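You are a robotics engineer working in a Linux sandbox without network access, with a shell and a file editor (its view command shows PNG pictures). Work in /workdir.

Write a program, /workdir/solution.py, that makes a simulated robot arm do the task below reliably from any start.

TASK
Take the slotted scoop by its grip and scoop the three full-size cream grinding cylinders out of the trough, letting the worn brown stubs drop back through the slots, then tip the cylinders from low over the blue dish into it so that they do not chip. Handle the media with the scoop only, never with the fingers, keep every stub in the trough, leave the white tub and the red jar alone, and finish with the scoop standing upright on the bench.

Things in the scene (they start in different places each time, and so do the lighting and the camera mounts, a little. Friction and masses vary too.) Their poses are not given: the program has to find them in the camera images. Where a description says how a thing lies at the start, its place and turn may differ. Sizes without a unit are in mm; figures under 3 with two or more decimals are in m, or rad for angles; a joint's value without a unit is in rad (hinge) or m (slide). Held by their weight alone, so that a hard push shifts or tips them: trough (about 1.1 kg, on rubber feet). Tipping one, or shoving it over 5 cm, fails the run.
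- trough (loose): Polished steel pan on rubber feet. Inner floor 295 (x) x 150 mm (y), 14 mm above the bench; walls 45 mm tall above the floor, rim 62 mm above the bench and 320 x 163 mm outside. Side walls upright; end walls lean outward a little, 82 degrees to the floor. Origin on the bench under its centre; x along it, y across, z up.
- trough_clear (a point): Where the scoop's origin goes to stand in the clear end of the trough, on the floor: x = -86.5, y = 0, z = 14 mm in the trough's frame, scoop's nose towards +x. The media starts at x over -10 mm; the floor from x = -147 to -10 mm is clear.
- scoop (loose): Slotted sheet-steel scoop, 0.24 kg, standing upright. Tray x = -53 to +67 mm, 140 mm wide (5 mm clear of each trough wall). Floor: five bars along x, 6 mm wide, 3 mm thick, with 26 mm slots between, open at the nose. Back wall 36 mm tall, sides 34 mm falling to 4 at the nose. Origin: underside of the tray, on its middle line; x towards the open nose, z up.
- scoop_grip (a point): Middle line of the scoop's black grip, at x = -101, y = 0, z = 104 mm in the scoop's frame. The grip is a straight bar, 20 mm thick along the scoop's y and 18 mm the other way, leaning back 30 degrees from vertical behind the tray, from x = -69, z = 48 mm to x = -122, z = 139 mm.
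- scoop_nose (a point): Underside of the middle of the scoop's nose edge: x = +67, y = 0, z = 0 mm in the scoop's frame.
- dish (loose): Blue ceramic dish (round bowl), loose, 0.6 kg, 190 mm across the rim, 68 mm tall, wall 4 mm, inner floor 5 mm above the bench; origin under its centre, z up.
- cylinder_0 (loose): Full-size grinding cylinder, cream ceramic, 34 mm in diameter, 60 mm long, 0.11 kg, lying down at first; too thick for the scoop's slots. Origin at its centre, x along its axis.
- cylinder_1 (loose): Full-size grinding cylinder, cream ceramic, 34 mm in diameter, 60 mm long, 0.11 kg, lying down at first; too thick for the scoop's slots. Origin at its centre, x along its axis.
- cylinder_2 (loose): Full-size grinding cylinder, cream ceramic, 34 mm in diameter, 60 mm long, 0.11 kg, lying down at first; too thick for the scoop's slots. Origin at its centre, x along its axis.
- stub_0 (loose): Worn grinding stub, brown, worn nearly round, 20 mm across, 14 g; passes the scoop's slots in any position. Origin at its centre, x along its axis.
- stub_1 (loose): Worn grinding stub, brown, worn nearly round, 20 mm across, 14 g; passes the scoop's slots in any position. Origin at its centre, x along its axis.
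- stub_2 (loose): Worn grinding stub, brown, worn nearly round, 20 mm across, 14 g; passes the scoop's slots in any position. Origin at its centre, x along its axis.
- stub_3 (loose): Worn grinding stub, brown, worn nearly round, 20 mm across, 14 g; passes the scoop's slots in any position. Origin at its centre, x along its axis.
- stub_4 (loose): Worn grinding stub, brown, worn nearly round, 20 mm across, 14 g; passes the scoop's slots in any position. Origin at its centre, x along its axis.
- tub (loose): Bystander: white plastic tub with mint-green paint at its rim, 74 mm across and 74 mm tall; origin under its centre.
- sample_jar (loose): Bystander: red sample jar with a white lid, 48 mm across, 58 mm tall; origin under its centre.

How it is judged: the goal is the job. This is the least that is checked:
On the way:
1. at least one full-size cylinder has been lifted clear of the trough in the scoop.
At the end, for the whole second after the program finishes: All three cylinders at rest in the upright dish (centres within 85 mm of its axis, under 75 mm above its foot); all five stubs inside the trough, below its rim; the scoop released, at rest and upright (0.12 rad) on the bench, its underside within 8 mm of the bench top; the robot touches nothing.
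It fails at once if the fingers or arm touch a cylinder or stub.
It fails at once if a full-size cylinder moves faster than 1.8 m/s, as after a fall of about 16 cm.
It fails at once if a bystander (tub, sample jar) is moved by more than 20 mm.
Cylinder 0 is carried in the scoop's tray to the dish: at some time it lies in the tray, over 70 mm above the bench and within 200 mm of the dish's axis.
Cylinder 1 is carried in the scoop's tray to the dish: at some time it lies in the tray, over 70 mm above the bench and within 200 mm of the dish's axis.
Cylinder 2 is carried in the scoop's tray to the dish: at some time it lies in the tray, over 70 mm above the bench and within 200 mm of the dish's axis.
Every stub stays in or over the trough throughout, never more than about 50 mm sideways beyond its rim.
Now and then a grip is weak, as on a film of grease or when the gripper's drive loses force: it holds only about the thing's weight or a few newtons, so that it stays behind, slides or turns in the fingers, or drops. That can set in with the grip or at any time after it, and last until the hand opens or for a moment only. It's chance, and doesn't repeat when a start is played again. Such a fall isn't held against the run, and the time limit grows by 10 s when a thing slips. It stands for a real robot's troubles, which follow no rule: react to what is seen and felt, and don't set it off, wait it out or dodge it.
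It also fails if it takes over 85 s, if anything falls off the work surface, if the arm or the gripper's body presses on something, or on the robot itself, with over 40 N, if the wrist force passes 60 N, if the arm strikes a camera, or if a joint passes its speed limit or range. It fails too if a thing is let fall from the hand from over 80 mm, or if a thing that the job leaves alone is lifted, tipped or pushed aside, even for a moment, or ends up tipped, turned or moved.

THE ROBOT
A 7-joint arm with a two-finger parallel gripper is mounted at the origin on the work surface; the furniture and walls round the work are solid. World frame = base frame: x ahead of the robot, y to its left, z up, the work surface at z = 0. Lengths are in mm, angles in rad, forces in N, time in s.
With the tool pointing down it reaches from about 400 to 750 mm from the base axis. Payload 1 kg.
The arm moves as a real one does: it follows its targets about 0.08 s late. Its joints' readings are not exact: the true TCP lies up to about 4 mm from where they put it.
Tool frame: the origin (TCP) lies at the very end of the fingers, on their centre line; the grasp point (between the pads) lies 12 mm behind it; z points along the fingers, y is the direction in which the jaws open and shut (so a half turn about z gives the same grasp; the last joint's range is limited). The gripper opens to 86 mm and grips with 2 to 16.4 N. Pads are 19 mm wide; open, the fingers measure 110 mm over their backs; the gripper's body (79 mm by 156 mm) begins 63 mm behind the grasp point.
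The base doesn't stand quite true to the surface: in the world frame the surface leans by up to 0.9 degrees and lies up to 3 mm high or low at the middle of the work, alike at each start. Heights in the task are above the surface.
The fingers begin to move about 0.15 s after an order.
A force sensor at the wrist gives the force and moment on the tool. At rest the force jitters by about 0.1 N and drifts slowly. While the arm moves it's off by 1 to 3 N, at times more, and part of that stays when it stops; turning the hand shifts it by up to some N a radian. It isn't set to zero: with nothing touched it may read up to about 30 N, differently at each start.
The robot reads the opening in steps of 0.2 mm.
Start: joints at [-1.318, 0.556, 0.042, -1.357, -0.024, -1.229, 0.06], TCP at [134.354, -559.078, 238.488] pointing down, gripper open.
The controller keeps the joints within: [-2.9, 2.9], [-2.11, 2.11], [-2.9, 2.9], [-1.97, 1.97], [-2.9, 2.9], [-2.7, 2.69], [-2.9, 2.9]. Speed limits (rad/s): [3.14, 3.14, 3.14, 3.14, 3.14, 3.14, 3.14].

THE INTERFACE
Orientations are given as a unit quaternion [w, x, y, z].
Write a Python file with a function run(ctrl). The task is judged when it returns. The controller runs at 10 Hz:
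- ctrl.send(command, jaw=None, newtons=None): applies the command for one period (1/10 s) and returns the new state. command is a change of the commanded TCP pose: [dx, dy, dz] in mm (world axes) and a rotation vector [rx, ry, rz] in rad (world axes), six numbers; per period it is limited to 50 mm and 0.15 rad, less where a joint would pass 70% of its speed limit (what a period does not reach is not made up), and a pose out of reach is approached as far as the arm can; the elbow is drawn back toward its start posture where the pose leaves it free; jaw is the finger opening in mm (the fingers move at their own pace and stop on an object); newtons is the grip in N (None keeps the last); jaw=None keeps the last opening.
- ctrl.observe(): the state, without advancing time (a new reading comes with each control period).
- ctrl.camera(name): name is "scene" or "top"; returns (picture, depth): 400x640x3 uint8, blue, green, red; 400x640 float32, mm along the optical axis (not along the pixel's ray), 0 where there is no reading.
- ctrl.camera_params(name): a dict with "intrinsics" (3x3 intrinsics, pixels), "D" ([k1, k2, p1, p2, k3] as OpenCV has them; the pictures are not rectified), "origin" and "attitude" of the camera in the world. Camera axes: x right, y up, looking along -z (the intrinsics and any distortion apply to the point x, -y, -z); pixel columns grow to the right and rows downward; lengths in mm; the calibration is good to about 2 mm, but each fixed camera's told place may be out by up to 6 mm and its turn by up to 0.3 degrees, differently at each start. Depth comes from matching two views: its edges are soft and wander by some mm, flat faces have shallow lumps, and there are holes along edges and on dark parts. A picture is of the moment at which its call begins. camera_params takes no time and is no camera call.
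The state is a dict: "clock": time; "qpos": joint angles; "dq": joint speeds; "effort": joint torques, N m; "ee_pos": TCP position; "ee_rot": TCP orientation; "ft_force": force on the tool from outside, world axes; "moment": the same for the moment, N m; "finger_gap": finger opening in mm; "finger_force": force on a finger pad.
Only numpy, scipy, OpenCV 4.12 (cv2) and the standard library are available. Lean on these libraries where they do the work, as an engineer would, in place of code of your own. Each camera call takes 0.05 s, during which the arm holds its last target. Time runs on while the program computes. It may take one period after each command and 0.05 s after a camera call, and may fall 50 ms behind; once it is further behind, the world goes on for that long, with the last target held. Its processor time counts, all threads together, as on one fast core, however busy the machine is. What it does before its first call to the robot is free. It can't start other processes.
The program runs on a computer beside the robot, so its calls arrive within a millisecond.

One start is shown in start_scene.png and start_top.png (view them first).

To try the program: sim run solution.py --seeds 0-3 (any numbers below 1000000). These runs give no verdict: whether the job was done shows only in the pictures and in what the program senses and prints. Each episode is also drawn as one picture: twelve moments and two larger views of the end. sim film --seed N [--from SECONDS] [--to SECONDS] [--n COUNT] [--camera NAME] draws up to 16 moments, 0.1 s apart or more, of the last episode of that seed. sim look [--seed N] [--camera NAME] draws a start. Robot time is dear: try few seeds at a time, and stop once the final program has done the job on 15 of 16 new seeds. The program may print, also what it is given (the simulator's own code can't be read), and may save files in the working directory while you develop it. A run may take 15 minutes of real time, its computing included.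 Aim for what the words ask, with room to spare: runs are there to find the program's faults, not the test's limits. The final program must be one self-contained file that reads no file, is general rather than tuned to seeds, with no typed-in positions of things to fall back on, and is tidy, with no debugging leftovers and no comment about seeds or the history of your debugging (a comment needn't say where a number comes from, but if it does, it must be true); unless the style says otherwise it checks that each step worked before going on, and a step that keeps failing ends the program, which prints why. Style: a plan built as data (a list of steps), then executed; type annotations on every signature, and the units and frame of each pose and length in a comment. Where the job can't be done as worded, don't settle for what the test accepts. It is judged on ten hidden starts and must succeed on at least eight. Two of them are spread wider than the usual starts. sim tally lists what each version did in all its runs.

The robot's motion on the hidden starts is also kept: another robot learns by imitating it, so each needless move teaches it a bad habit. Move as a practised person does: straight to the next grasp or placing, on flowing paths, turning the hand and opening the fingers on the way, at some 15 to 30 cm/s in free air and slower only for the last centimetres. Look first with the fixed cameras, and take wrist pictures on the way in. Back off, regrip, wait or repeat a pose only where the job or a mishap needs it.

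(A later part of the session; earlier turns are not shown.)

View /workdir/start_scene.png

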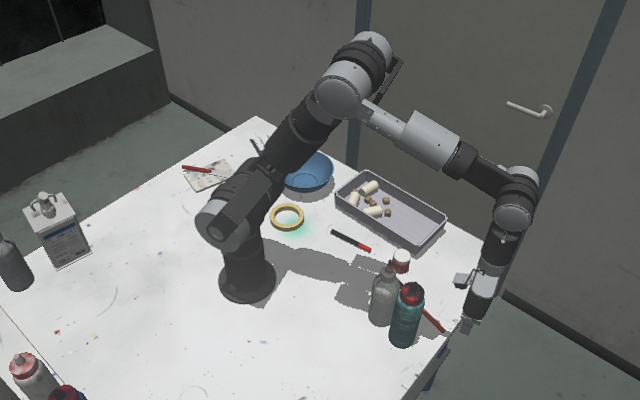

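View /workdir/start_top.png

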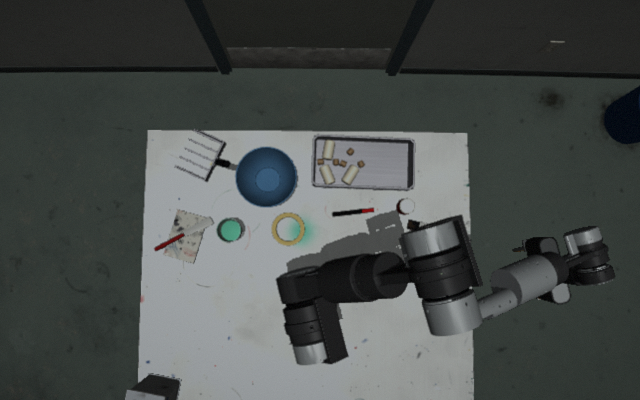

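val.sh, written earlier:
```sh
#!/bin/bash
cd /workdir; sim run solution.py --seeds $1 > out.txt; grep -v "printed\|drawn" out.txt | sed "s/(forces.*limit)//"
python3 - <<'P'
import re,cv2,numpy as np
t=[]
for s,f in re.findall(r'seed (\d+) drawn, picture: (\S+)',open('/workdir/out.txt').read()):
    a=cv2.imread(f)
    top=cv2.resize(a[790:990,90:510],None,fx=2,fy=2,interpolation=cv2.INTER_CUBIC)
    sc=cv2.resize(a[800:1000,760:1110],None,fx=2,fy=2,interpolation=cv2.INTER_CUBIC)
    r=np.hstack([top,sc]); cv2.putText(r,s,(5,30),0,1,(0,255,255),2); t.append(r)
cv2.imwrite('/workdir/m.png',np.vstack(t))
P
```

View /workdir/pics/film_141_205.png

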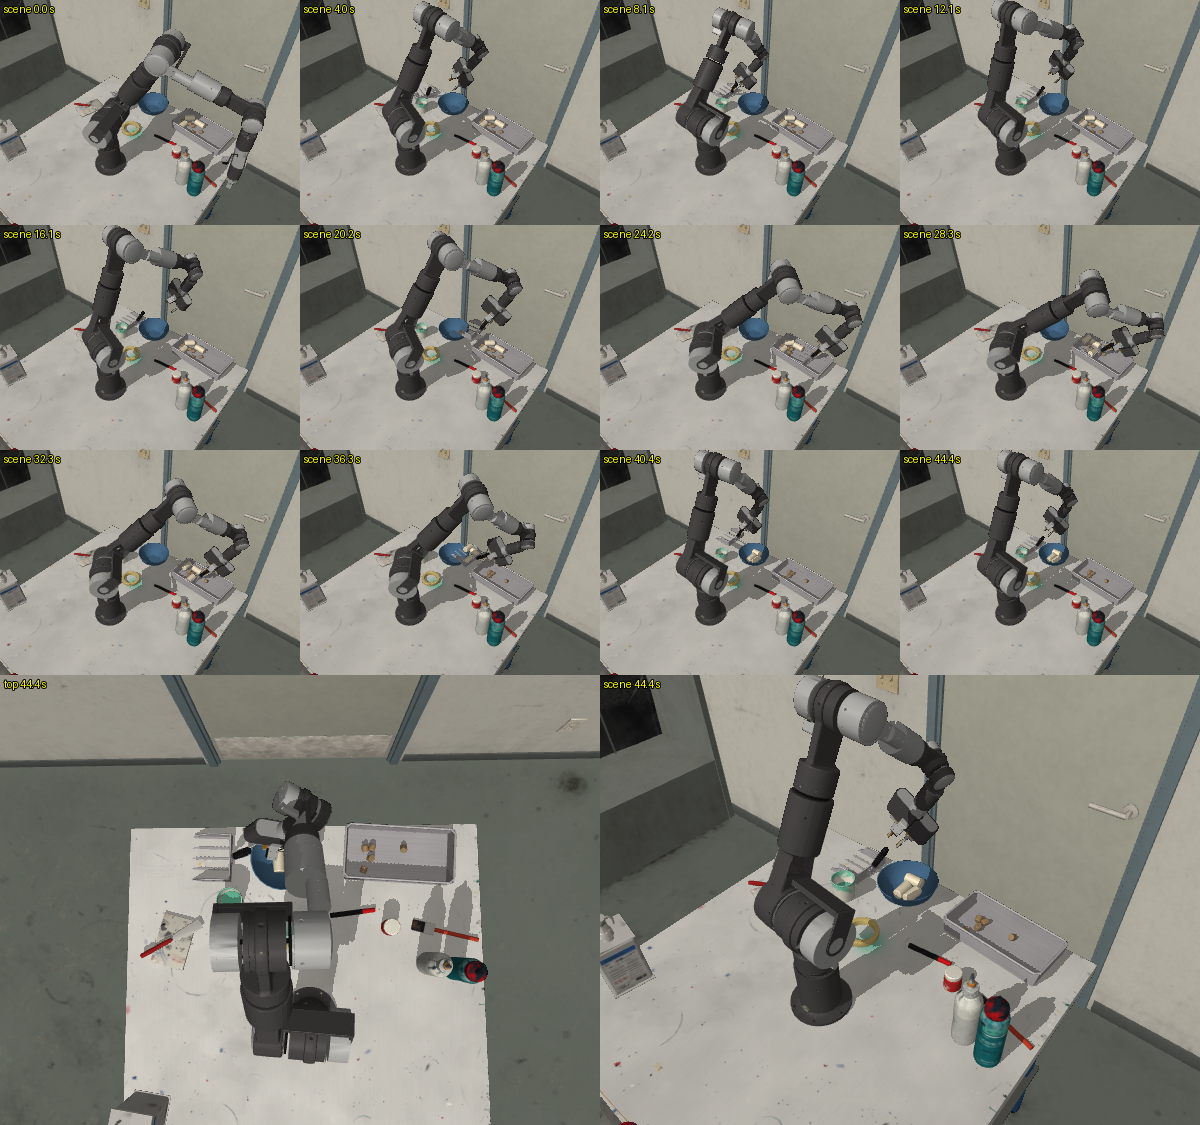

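```bash
cd /workdir && sed -n '1000,1230p' solution.py
```

```bash
cd /workdir && ./val.sh 400-403
```

```text
            return
        if z < FLOOR_Z + 26:
            arm.sure = False
            raise Slipped("the scoop hangs low in the fingers")
        # The moments tell which side has caught on the rim, if either has.
        mx, my, mz = felt()[1]
        up, across = -my / lever[0], mz / lever[0]  # N
        away = 0.07 * across - (mx - lever[1] * up + lever[2] * across)  # N m
        if abs(away) < 0.02 * up or abs(self.lane_y) > 10:
            arm.sure = False
            raise Lost("the scoop landed short of the trough's floor")
        self.lane_y += 4.5 * np.sign(away)
        arm.move(self.nose, [Leg(self.in_lane(x, RIM_Z + 20, pitch), 90)], settle=True)
        raise Failed("the scoop caught on the trough's rim")

    def sweep(self) -> None:
        """Push the nose along the floor to the end wall, which drives the media onto the tray."""
        arm, rest = self.arm, self.arm.wrench[0]
        self.loaded = False
        track = deque([self.nose_in_trough[0]], 2)  # mm, trough frame: the nose's last two x

        def stalled() -> bool:
            track.append(self.nose_in_trough[0])
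            push = (rest - arm.wrench[0]) @ self.trough[:3, 0]  # N
            return push > 9 or (push > 4.5 and track[1] - track[0] < 1 and track[1] > start + 5)

        for _ in range(3):
            start = self.nose_in_trough[0]  # mm, trough frame
            legs = []
            for x in np.arange(END_X - 22, start + 15, -30)[::-1]:
                pitch = self.pitch_needed(max(x - 30, start), self.floor_z, 0.12 - x / 2000)
                legs.append(Leg(self.in_lane(x, self.floor_z, pitch), 95, 0.5))
            legs.append(Leg(self.in_lane(END_X + 18, self.floor_z, 0.05), 30))
            if not arm.move(self.nose, legs, stalled, settle=True):
                raise Lost("the nose did not meet the end wall")
            self.wall_x = self.nose_in_trough[0]
            if self.wall_x > END_X - 11:
                return
            # Something is jammed ahead of the nose: ease off so that it can roll aside.
            x = self.wall_x - 14
            back = self.in_lane(x, self.floor_z, self.pitch_needed(x, self.floor_z, 0.1))
            arm.move(self.nose, [Leg(back, 60)], settle=True)

    def lift(self) -> None:
        """Rock the tray back on its heel so that the load rolls in, level it clear of the floor
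        so that pinched stubs drop, and raise it. Till then the end wall guards the nose."""
        x, z = self.wall_x - 2, self.floor_z  # mm, trough frame
        self.loaded, self.sifted = True, False
        self.arm.move(self.nose, [Leg(self.in_lane(x, z + 2, 0.0), 40, 0.4),
                                  Leg(self.in_lane(x + 5, z + 51, -0.42), 80, 0.6),
                                  Leg(self.in_lane(x + 5, z + 55, -0.42), 20),
                                  Leg(self.in_lane(x + 3, z + 33, 0.0), 60, 0.65),
                                  Leg(self.in_lane(x + 3, z + 30, 0.02), 10),
                                  Leg(self.in_lane(x + 5, z + 64, LOADED_PITCH), 80, 0.65),
                                  Leg(self.in_lane(x, LOADED_Z, LOADED_PITCH), 120)])
        self.in_trough = False

    def sift(self) -> None:
        """Check over the trough that the tray holds a load and no stub; rock out any stub."""
        arm = self.arm
        if not self.fits_trough(self.held_scoop):
            self.sifted = True
            return
        arm.move(self.nose, self.rise(LOADED_Z, LOADED_PITCH))
        for rocks in range(3):
            if rocks:
                print(f"{arm.state['clock']:.1f} s: a stub rides in the tray; rocking it out")
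                sway = [Leg(self.in_lane(END_X - 50, CARRY_Z, 0.0, roll), 100, 0.7)
                        for roll in (0.14, -0.14, 0.14)]
                up = Leg(self.in_lane(END_X - 10, LOADED_Z, LOADED_PITCH), 100, 0.6)
                arm.move(self.nose, [*sway, up])
            arm.wait(2)
            self.look()
            scoop = self.held_scoop
            if sum(len(cam.points_in(scoop, TRAY_LOAD)) for cam in self.cams) < 2 * CYLINDER_PIXELS:
                self.loaded = False
                raise Failed("the tray came up empty")
            if not carries_stub(self.cams, scoop):
                self.sifted = True
                return
        arm.move(self.nose, [Leg(self.in_lane(70, RIM_Z + 18, 0.0), 100, 0.5),
                             Leg(self.in_lane(50, 40, 0.3), 60, 0.5),
                             Leg(self.in_lane(15, 45, 0.85), 60, 0.6),
                             Leg(self.in_lane(0, CARRY_Z, 0.85), 100)])
        self.loaded, self.entry_x = False, ENTRY_X
        raise Failed("a stub would not drop, so the load was tipped back")

    def tip(self) -> None:
        """Carry the load to the dish, and tip it in with the nose down inside the rim."""
        arm = self.arm
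        # The scoop turns from the trough's heading no more than the arm's reach needs.
        turns = np.arange(-0.4, 1.2, 0.04)  # rad
        frames = rigid(Rotation.from_euler("z", heading(self.trough) + turns[:, None]), self.dish)
        tcps = frames[:, None] @ np.array([leg.to for leg in TIPPING]) @ inv(self.nose())
        dish = frames[np.argmin(overreach(tcps).max(1) + 2 * np.abs(turns))]
        legs = [replace(leg, to=dish @ leg.to) for leg in TIPPING]
        arm.move(self.nose, self.rise(LOADED_Z, LOADED_PITCH) + legs)
        arm.wait(2)
        self.count_trough()
        arm.move(self.nose, [Leg(dish @ pose((-25, 0, CARRY_Z), pitch=0.8), 130)])
        self.loaded = False
        if self.cylinders_left:
            raise Failed("a cylinder is still in the trough")

    def count_trough(self) -> None:
        """See from above whether cylinders are left, and if so where the nose must go down."""
        self.top.look()
        left = self.top.points_in(self.trough, TROUGH_CYLINDERS)  # mm, trough frame
        self.cylinders_left = len(left) > CYLINDER_PIXELS
        if self.cylinders_left:
            self.entry_x = float(np.clip(np.percentile(left[:, 0], 3) - 22, -110, ENTRY_X))
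            trough, score = fit_trough(self.top, self.trough)
            if score > 0.25:
                self.trough = trough

    def park(self) -> None:
        """Stand the scoop on the bench where it came from, and let go."""
        self.set_down(self.parking_place())
        self.open_jaws(JAW_EASED)
        self.arm.move(tool, [Leg(self.withdrawn(), 200)], settle=True)
        self.parked = True

    def inspect(self) -> None:
        """Check that the scoop stands empty, and that the dish holds the load at rest."""
        self.look()
        if max(fit_upright(cam, self.scoop, SCOOP_PARTS, 12, 0.1)[1] for cam in self.cams) < 0.15:
            raise Lost("the scoop is not standing where it was put")
        if self.tray_is_loaded():
            self.loaded, self.parked = True, False
            raise Failed("a cylinder is still in the tray")
        if self.map.shows_stray(self.top, self.scoop):
            raise Failed("a cylinder lies on the bench, where the scoop cannot take it up")
        views = [cam.around(pose(self.dish), DISH_INSIDE) for cam in self.cams]
        loads = [DISH_INSIDE.holds(points) & (blue_mask(cam.bgr[window]) == 0)
                 for cam, (window, points) in zip(self.cams, views)]
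        best = int(np.argmax([load.sum() for load in loads]))
        cam, window, load = self.cams[best], views[best][0], loads[best]
        if load.sum() < CYLINDER_PIXELS:
            raise Failed("no cylinder can be seen in the dish")
        for _ in range(15):
            before = cam.grey[window][load]
            self.arm.wait(3)
            cam.look()
            if np.sum(np.abs(cam.grey[window][load] - before) > 25) < 4:
                return
        raise Failed("the cylinders are still rolling")

    # ---- when each step is due

    def must_survey(self) -> bool:
        return self.map is None

    def must_put_down(self) -> bool:
        return self.arm.holding and (self.slipped or self.lost)

    def must_refind(self) -> bool:
        return self.lost

    def must_grasp(self) -> bool:
        return not self.arm.holding and not self.parked

    def must_enter(self) -> bool:
        return self.cylinders_left and not self.in_trough and not self.loaded

    def must_sweep(self) -> bool:
        return self.in_trough

    def must_sift(self) -> bool:
        return self.loaded and not self.sifted

    def must_tip(self) -> bool:
        return self.loaded

    def must_park(self) -> bool:
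        return not self.parked

    def must_inspect(self) -> bool:
        return self.parked


# ---------------------------------------------------------------------------- the plan

@dataclass(frozen=True)
class Step:
    name: str
    due: Callable[[Job], bool]
    action: Callable[[Job], None]
    tries: int  # failures after which the program gives up


PLAN = [
    Step("survey the bench", Job.must_survey, Job.survey, 1),
    Step("put the slipping scoop down", Job.must_put_down, Job.put_down, 5),
    Step("find the scoop again", Job.must_refind, Job.refind, 3),
    Step("grasp the scoop", Job.must_grasp, Job.grasp, 6),
    Step("straighten the grip", Job.grip_is_awkward, Job.straighten, 3),
    Step("enter the trough", Job.must_enter, Job.enter, 8),
    Step("sweep to the end wall", Job.must_sweep, Job.sweep, 3),
    Step("lift the load", Job.must_sweep, Job.lift, 3),
    Step("sift out the stubs", Job.must_sift, Job.sift, 3),
    Step("tip into the dish", Job.must_tip, Job.tip, 4),
    Step("park the scoop", Job.must_park, Job.park, 3),
    Step("inspect the result", Job.must_inspect, Job.inspect, 2),
]


def execute(plan: Sequence[Step], job: Job) -> None:
    """Run the steps that are due, going back to the top of the plan after each failure."""
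    failures: Counter[str] = Counter()
    while True:
        for step in plan:
            try:
                if step.due(job):
                    step.action(job)
            except Failed as why:
                job.slipped |= isinstance(why, Slipped)
                job.lost |= isinstance(why, Lost)
                failures[step.name] += 1
                print(f"{job.arm.state['clock']:.1f} s, {step.name}: {why}")
                if failures[step.name] >= step.tries:
                    print(f"Giving up: could not {step.name}.")
                    return
                break
        else:
            print("Done: the load is in the dish and the scoop stands on the bench.")
            return


def run(ctrl: Any) -> None:
    cv2.setNumThreads(1)
    execute(PLAN, Job(ctrl))
```

```text
seed 400: ran (26.14 s, 0.44 s of it while the program computed)
  peaks : {'wrist_N': 12.3, 'joint_speed': 0.34}
    Done: the load is in the dish and the scoop stands on the bench.
seed 401: ran (27.22 s, 0.82 s of it while the program computed)
  peaks : {'wrist_N': 6.82, 'joint_speed': 0.32}
    Done: the load is in the dish and the scoop stands on the bench.
seed 402: ran (25.03 s, 1.03 s of it while the program computed)
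  peaks : {'wrist_N': 8.08, 'joint_speed': 0.66}
    Done: the load is in the dish and the scoop stands on the bench.
seed 403: ran (26.32 s, 0.33 s of it while the program computed)
  peaks : {'wrist_N': 7.98, 'joint_speed': 0.39}
    Done: the load is in the dish and the scoop stands on the bench.
4 run
```

View /workdir/m.png

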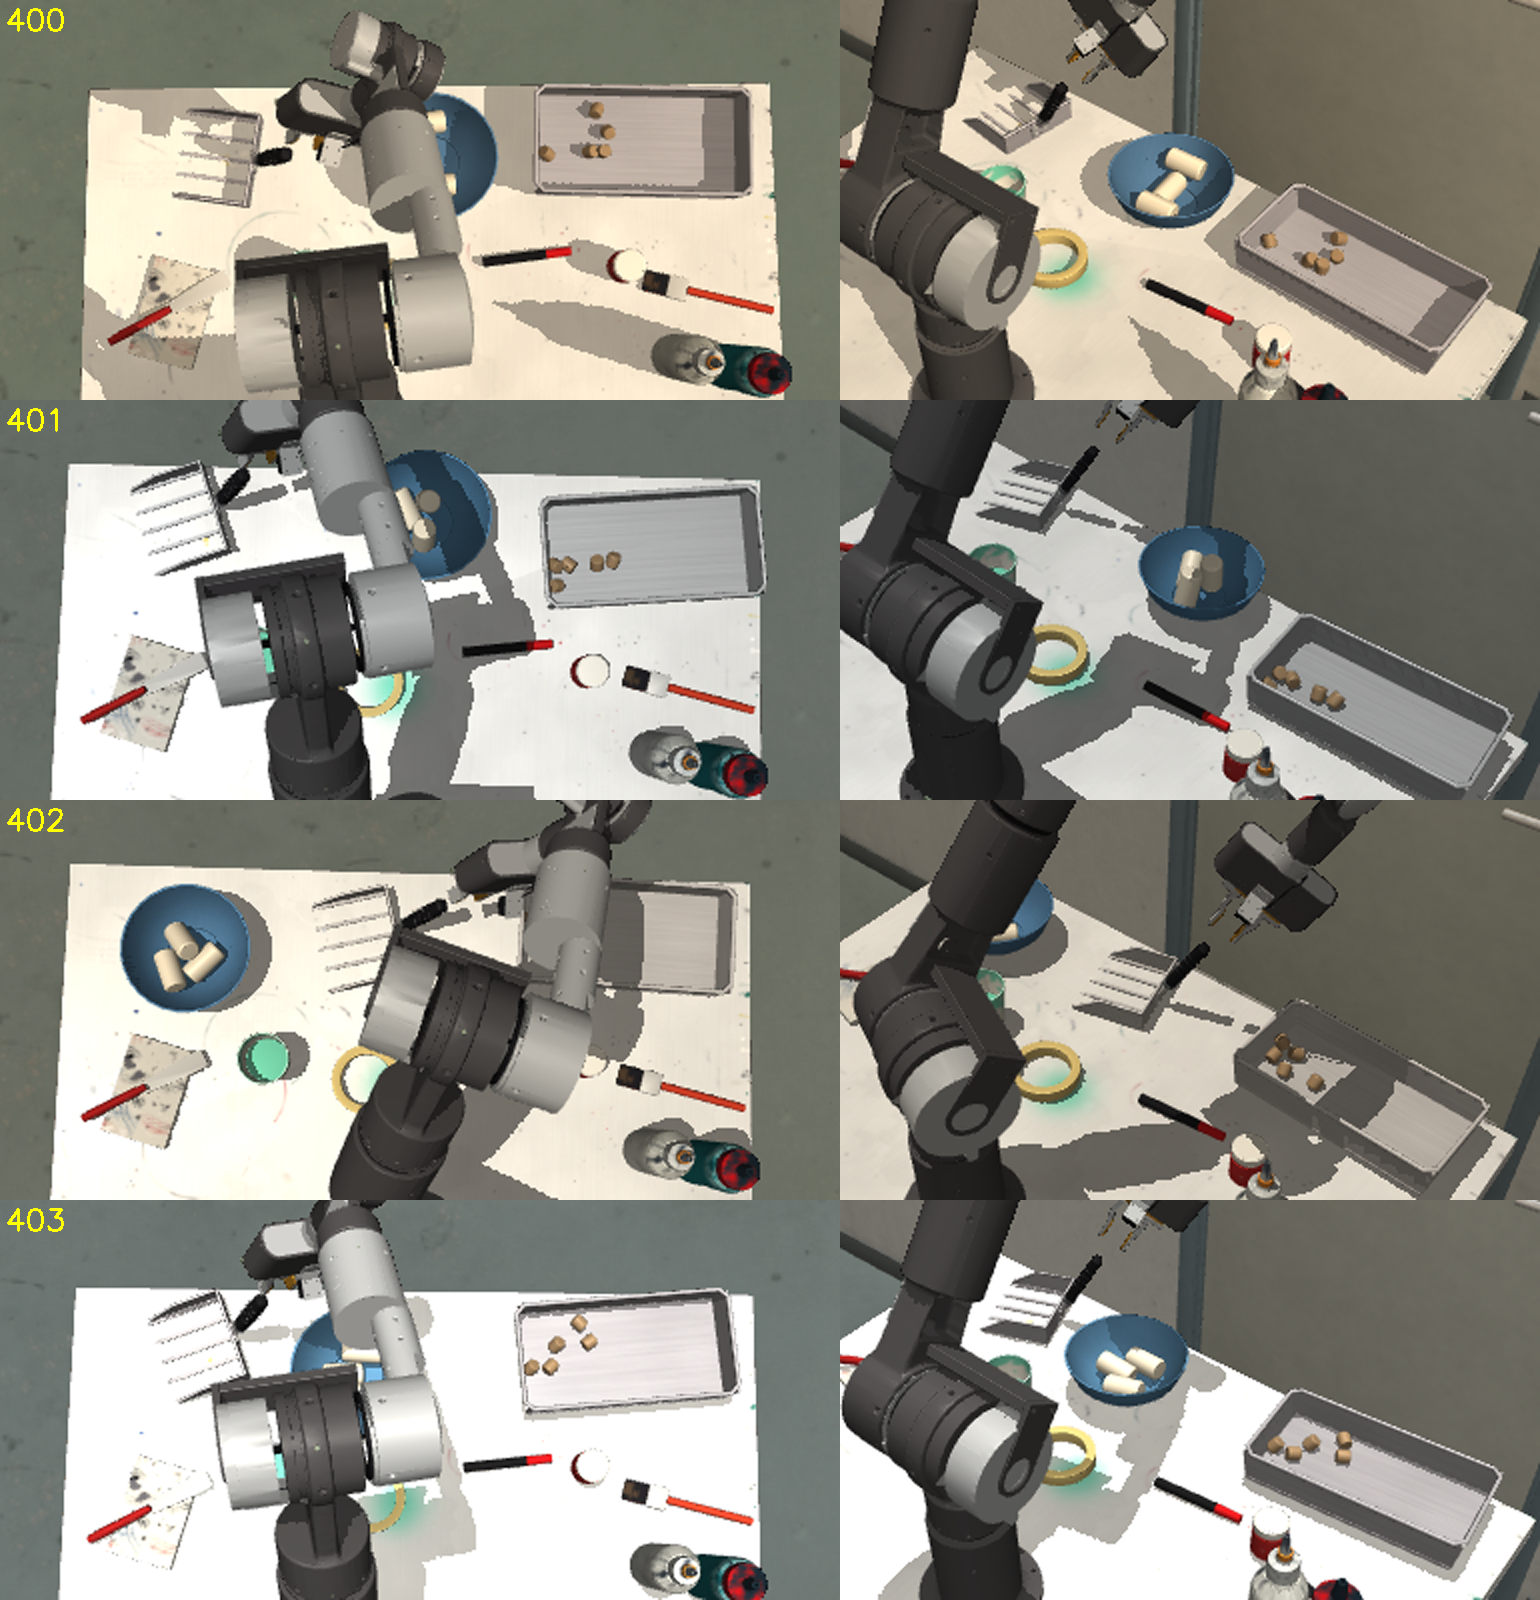

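```bash
cd /workdir && ./val.sh 404-407
```

View /workdir/m.png

```text
seed 404: ran (26.37 s, 0.38 s of it while the program computed)
  peaks : {'wrist_N': 7.51, 'joint_speed': 0.32}
    Done: the load is in the dish and the scoop stands on the bench.
seed 405: ran (26.21 s, 0.41 s of it while the program computed)
  peaks : {'wrist_N': 7.27, 'joint_speed': 0.33}
    Done: the load is in the dish and the scoop stands on the bench.
seed 406: ran (41.43 s, 0.57 s of it while the program computed)
  peaks : {'wrist_N': 8.65, 'joint_speed': 0.42}
    17.0 s: a stub rides in the tray; rocking it out
    22.9 s, tip into the dish: a cylinder is still in the trough
    Done: the load is in the dish and the scoop stands on the bench.
seed 407: ran (26.8 s, 0.6 s of it while the program computed)
  peaks : {'wrist_N': 10.74, 'joint_speed': 0.33}
    Done: the load is in the dish and the scoop stands on the bench.
4 run
```

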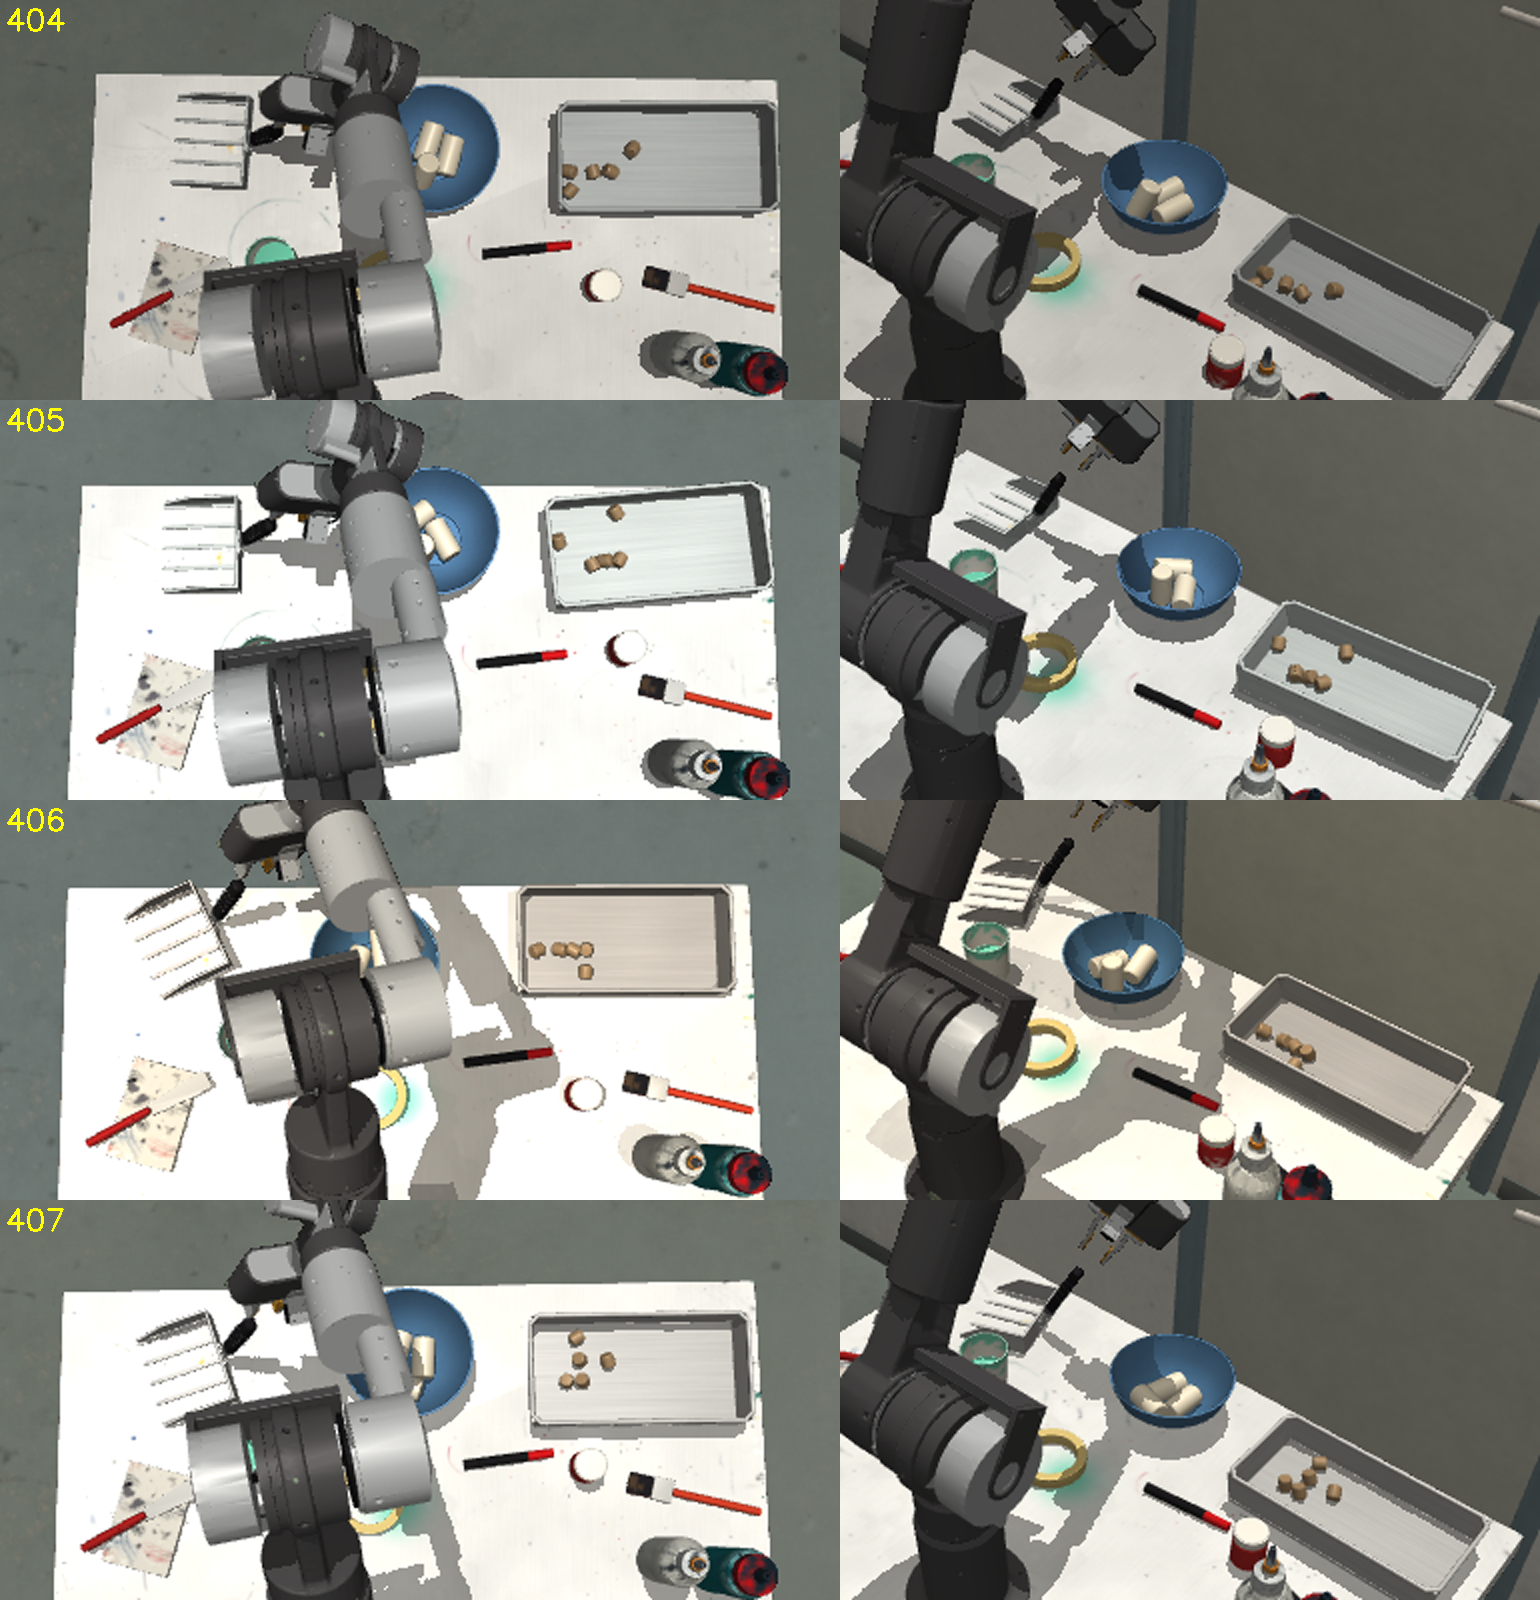

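```bash
cd /workdir && sim film --seed 406 --from 13 --to 21 --n 16 --camera scene
```

```text
picture: /workdir/pics/part_13_406.png
```

View /workdir/pics/part_13_406.png

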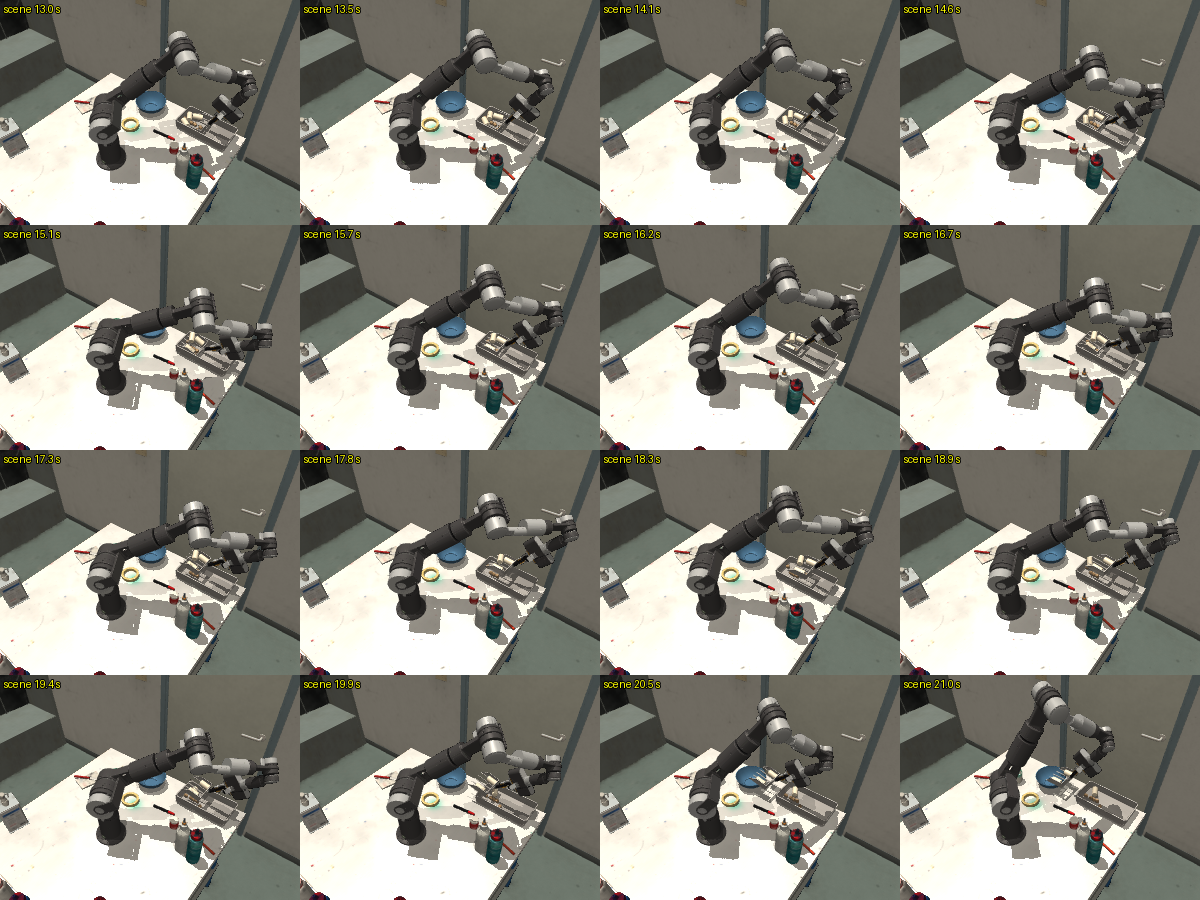

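```bash
cd /workdir && python3 - <<'P'
import cv2,numpy as np
a=cv2.imread('pics/part_13_406.png')
t=[[cv2.resize(a[r*225+85:r*225+155,c*300+160:c*300+250],None,fx=4.2,fy=4.2,interpolation=cv2.INTER_CUBIC) for c in range(4)] for r in range(4)]
cv2.imwrite('z.png',np.vstack([np.hstack(r) for r in t]))
P
```

View /workdir/z.png

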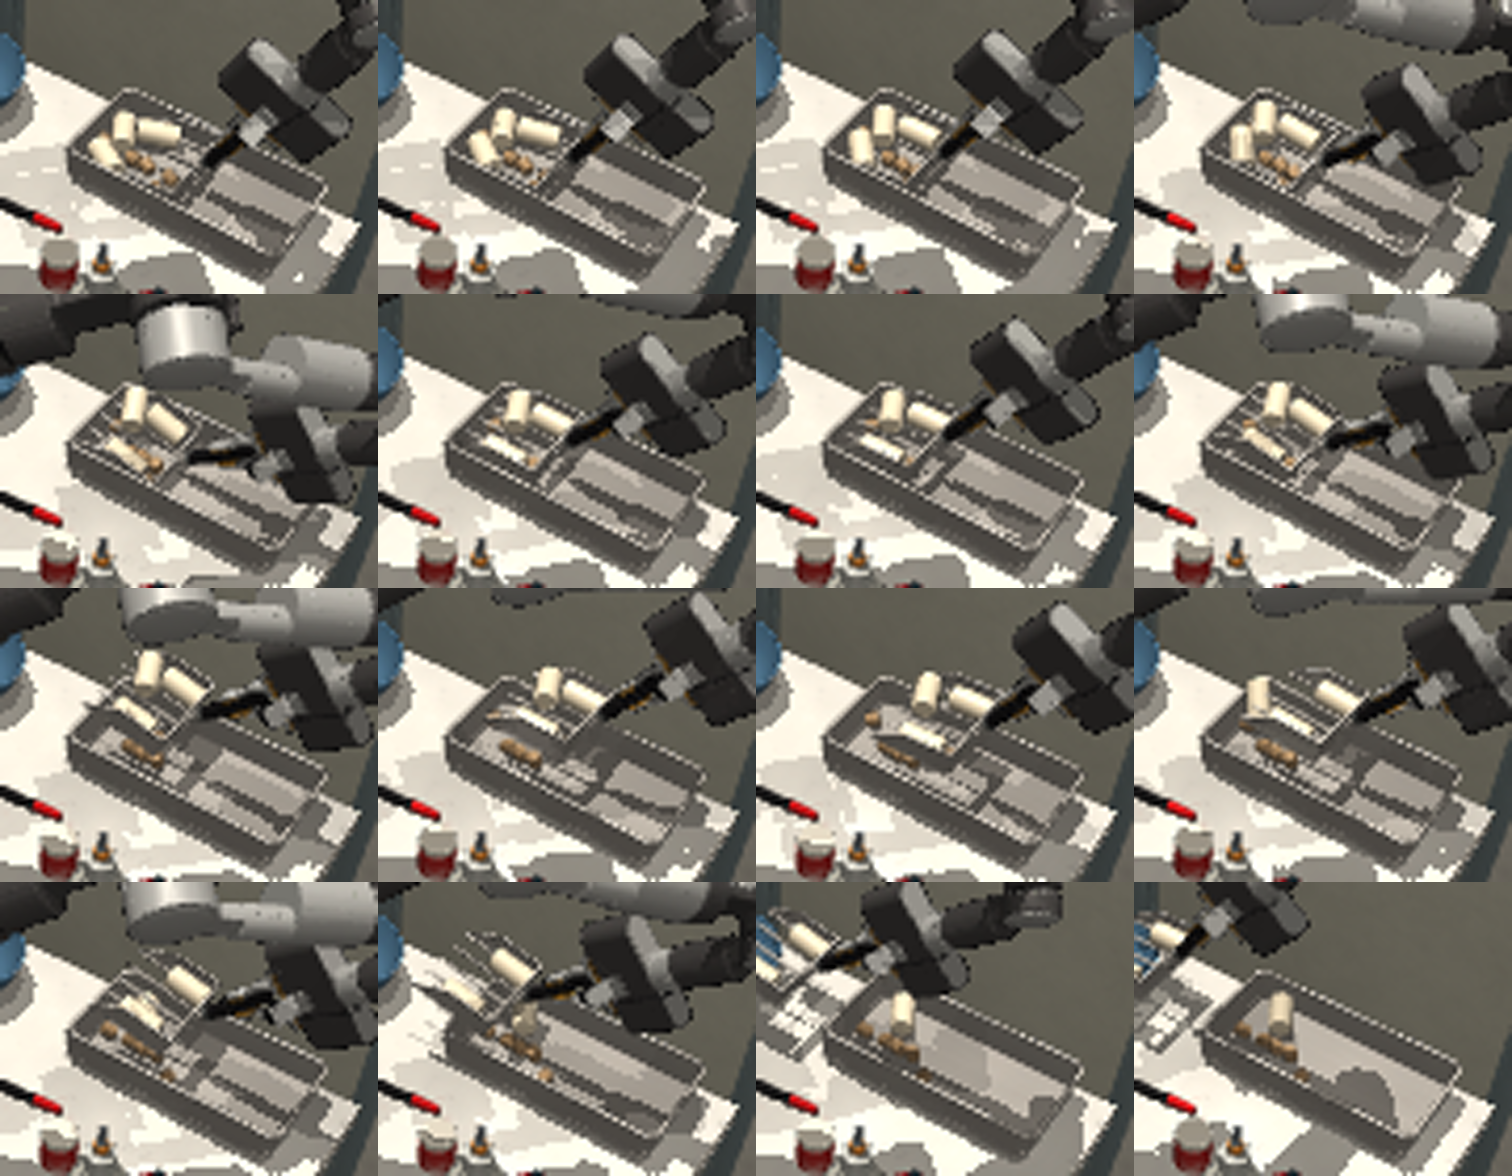

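```bash
cd /workdir && sim tally | tail -30
```

```bash
cd /workdir && sim film --seed 406 --from 18.4 --to 19.9 --n 16 --camera scene | tee f.txt; python3 - <<'P'
import cv2,numpy as np
a=cv2.imread(open('/workdir/f.txt').read().split()[-1])
t=[[cv2.resize(a[r*225+85:r*225+155,c*300+160:c*300+250],None,fx=4.2,fy=4.2,interpolation=cv2.INTER_CUBIC) for c in range(4)] for r in range(4)]
cv2.imwrite('/workdir/z.png',np.vstack([np.hstack(r) for r in t]))
P
```

View /workdir/z.png

```text
versions 1-12: 36 runs
version 13, dev.py: 1 runs, on seeds 8; peak wrist force 33 N, highest fall 20 mm, largest shift of a thing to be left alone 0 mm
version 14, dev.py: 1 runs, on seeds 12; peak wrist force 9 N, highest fall 10 mm, largest shift of a thing to be left alone 0 mm
version 15, dev.py: 1 runs, on seeds 8; peak wrist force 8 N, highest fall 28 mm, largest shift of a thing to be left alone 0 mm
version 16, solution.py: 8 runs, on seeds 100-107; peak wrist force 13 N, highest fall 32 mm, largest shift of a thing to be left alone 0 mm
version 17, probe2.py: 81 runs, on seeds 106,200-247,250-281; peak wrist force 0 N, highest fall 0 mm, largest shift of a thing to be left alone 0 mm
version 18, dev.py: 5 runs, on seeds 106,207,217,219,246; peak wrist force 11 N, highest fall 59 mm, largest shift of a thing to be left alone 0 mm
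version 19, dev.py: 1 runs, on seeds 217; peak wrist force 7 N, highest fall 59 mm, largest shift of a thing to be left alone 0 mm
version 20, solution.py: 4 runs, on seeds 300-303; peak wrist force 21 N, highest fall 33 mm, largest shift of a thing to be left alone 0 mm
version 21, dev.py: 1 runs, on seeds 301; peak wrist force 29 N, highest fall 23 mm, largest shift of a thing to be left alone 0 mm
version 22, dev.py: 1 runs, on seeds 301; peak wrist force 10 N, highest fall 23 mm, largest shift of a thing to be left alone 0 mm
version 23, dev.py: 1 runs, on seeds 205; peak wrist force 12 N, highest fall 50 mm, largest shift of a thing to be left alone 0 mm
version 24, solution.py as it stands: 8 runs, on seeds 400-407; peak wrist force 12 N, highest fall 45 mm, largest shift of a thing to be left alone 0 mm
```

```text
picture: /workdir/pics/part_14_406.png
```

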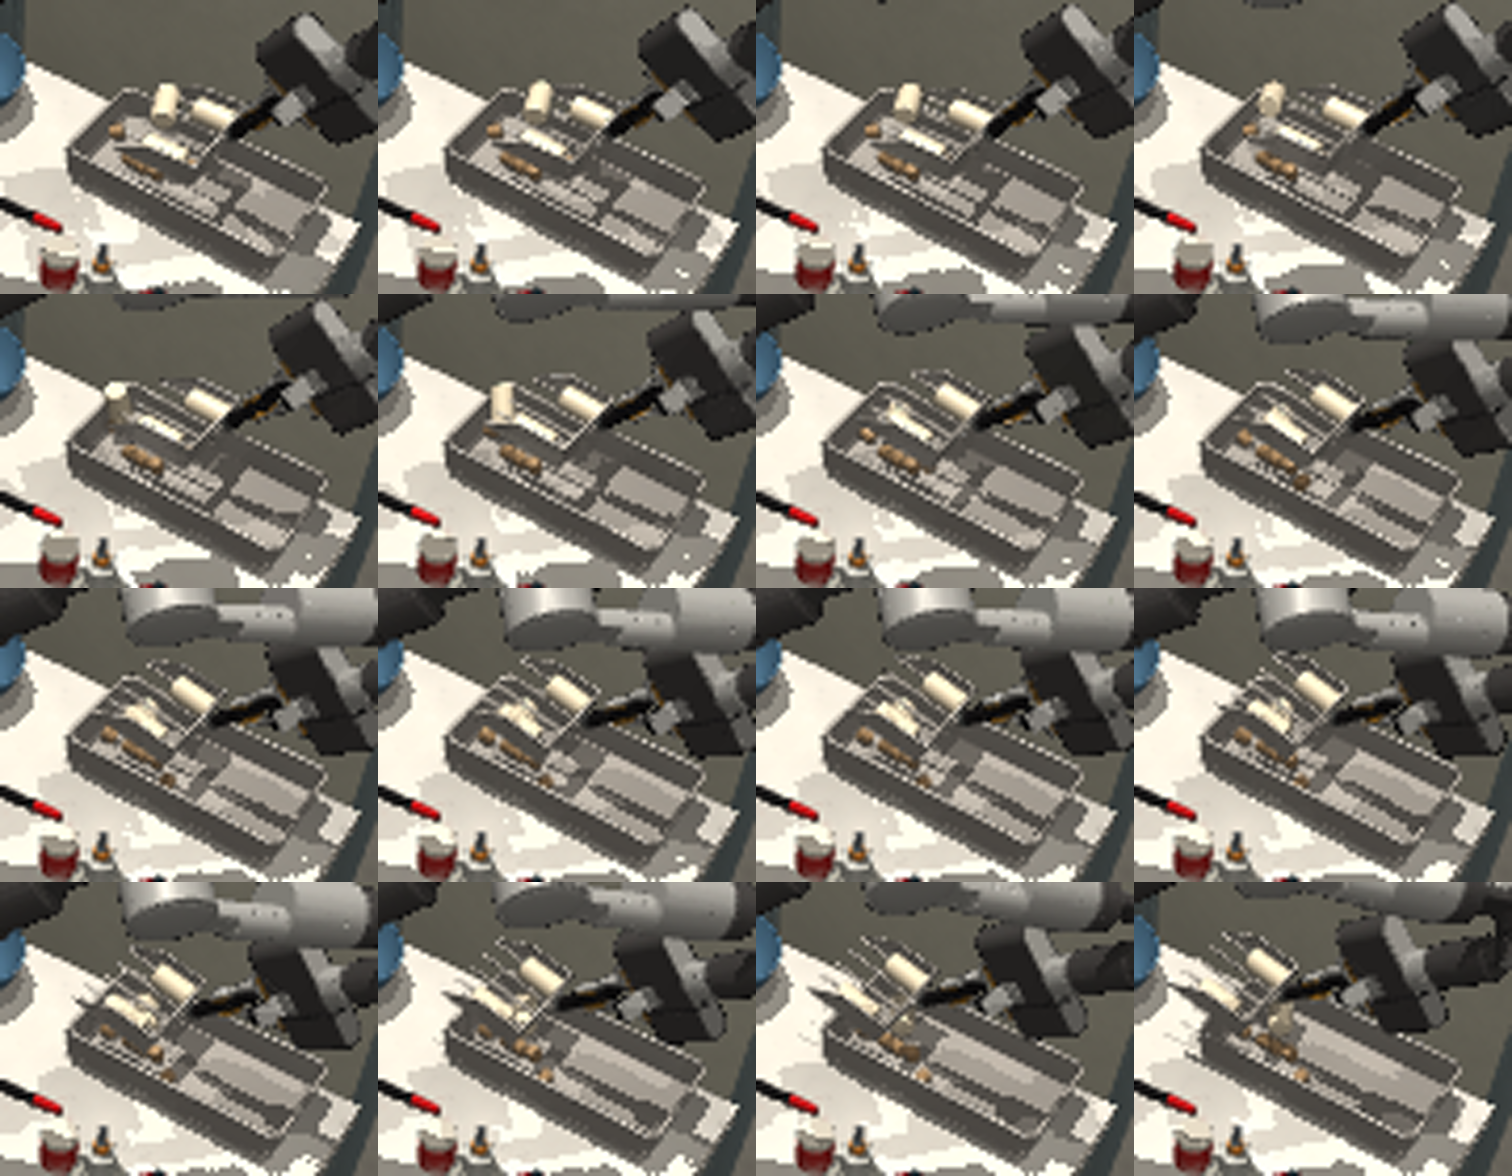

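```bash
cd /workdir && cp solution.py v24.py && python3 - <<'P'
s=open('solution.py').read()
old='''                sway = [Leg(self.in_lane(END_X - 50, CARRY_Z, 0.0, roll), 100, 0.7)
                        for roll in (0.14, -0.14, 0.14)]
'''
new='''                # Just over the rim, and the nose a little up so that no cylinder rolls off it.
                sway = [Leg(self.in_lane(END_X - 50, self.floor_z + 62, -0.06, roll), 100, 0.7)
                        for roll in (0.14, -0.14, 0.14)]
'''
assert old in s
open('solution.py','w').write(s.replace(old,new))
P
./val.sh 406,217; sim tally | tail -1
```

View /workdir/m.png

```text
seed 406: ran (43.98 s, 0.38 s of it while the program computed)
  peaks : {'wrist_N': 8.67, 'joint_speed': 0.4}
    16.9 s: a stub rides in the tray; rocking it out
    19.3 s: a stub rides in the tray; rocking it out
    24.7 s, sift out the stubs: a stub would not drop, so the load was tipped back
    32.2 s: a stub rides in the tray; rocking it out
    Done: the load is in the dish and the scoop stands on the bench.
seed 217: ran (26.2 s, 0.4 s of it while the program computed)
  peaks : {'wrist_N': 8.42, 'joint_speed': 0.61}
    14.2 s: a stub rides in the tray; rocking it out
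    Done: the load is in the dish and the scoop stands on the bench.
2 run
version 25, solution.py as it stands: 2 runs, on seeds 217,406; peak wrist force 9 N, highest fall 33 mm, largest shift of a thing to be left alone 0 mm
```

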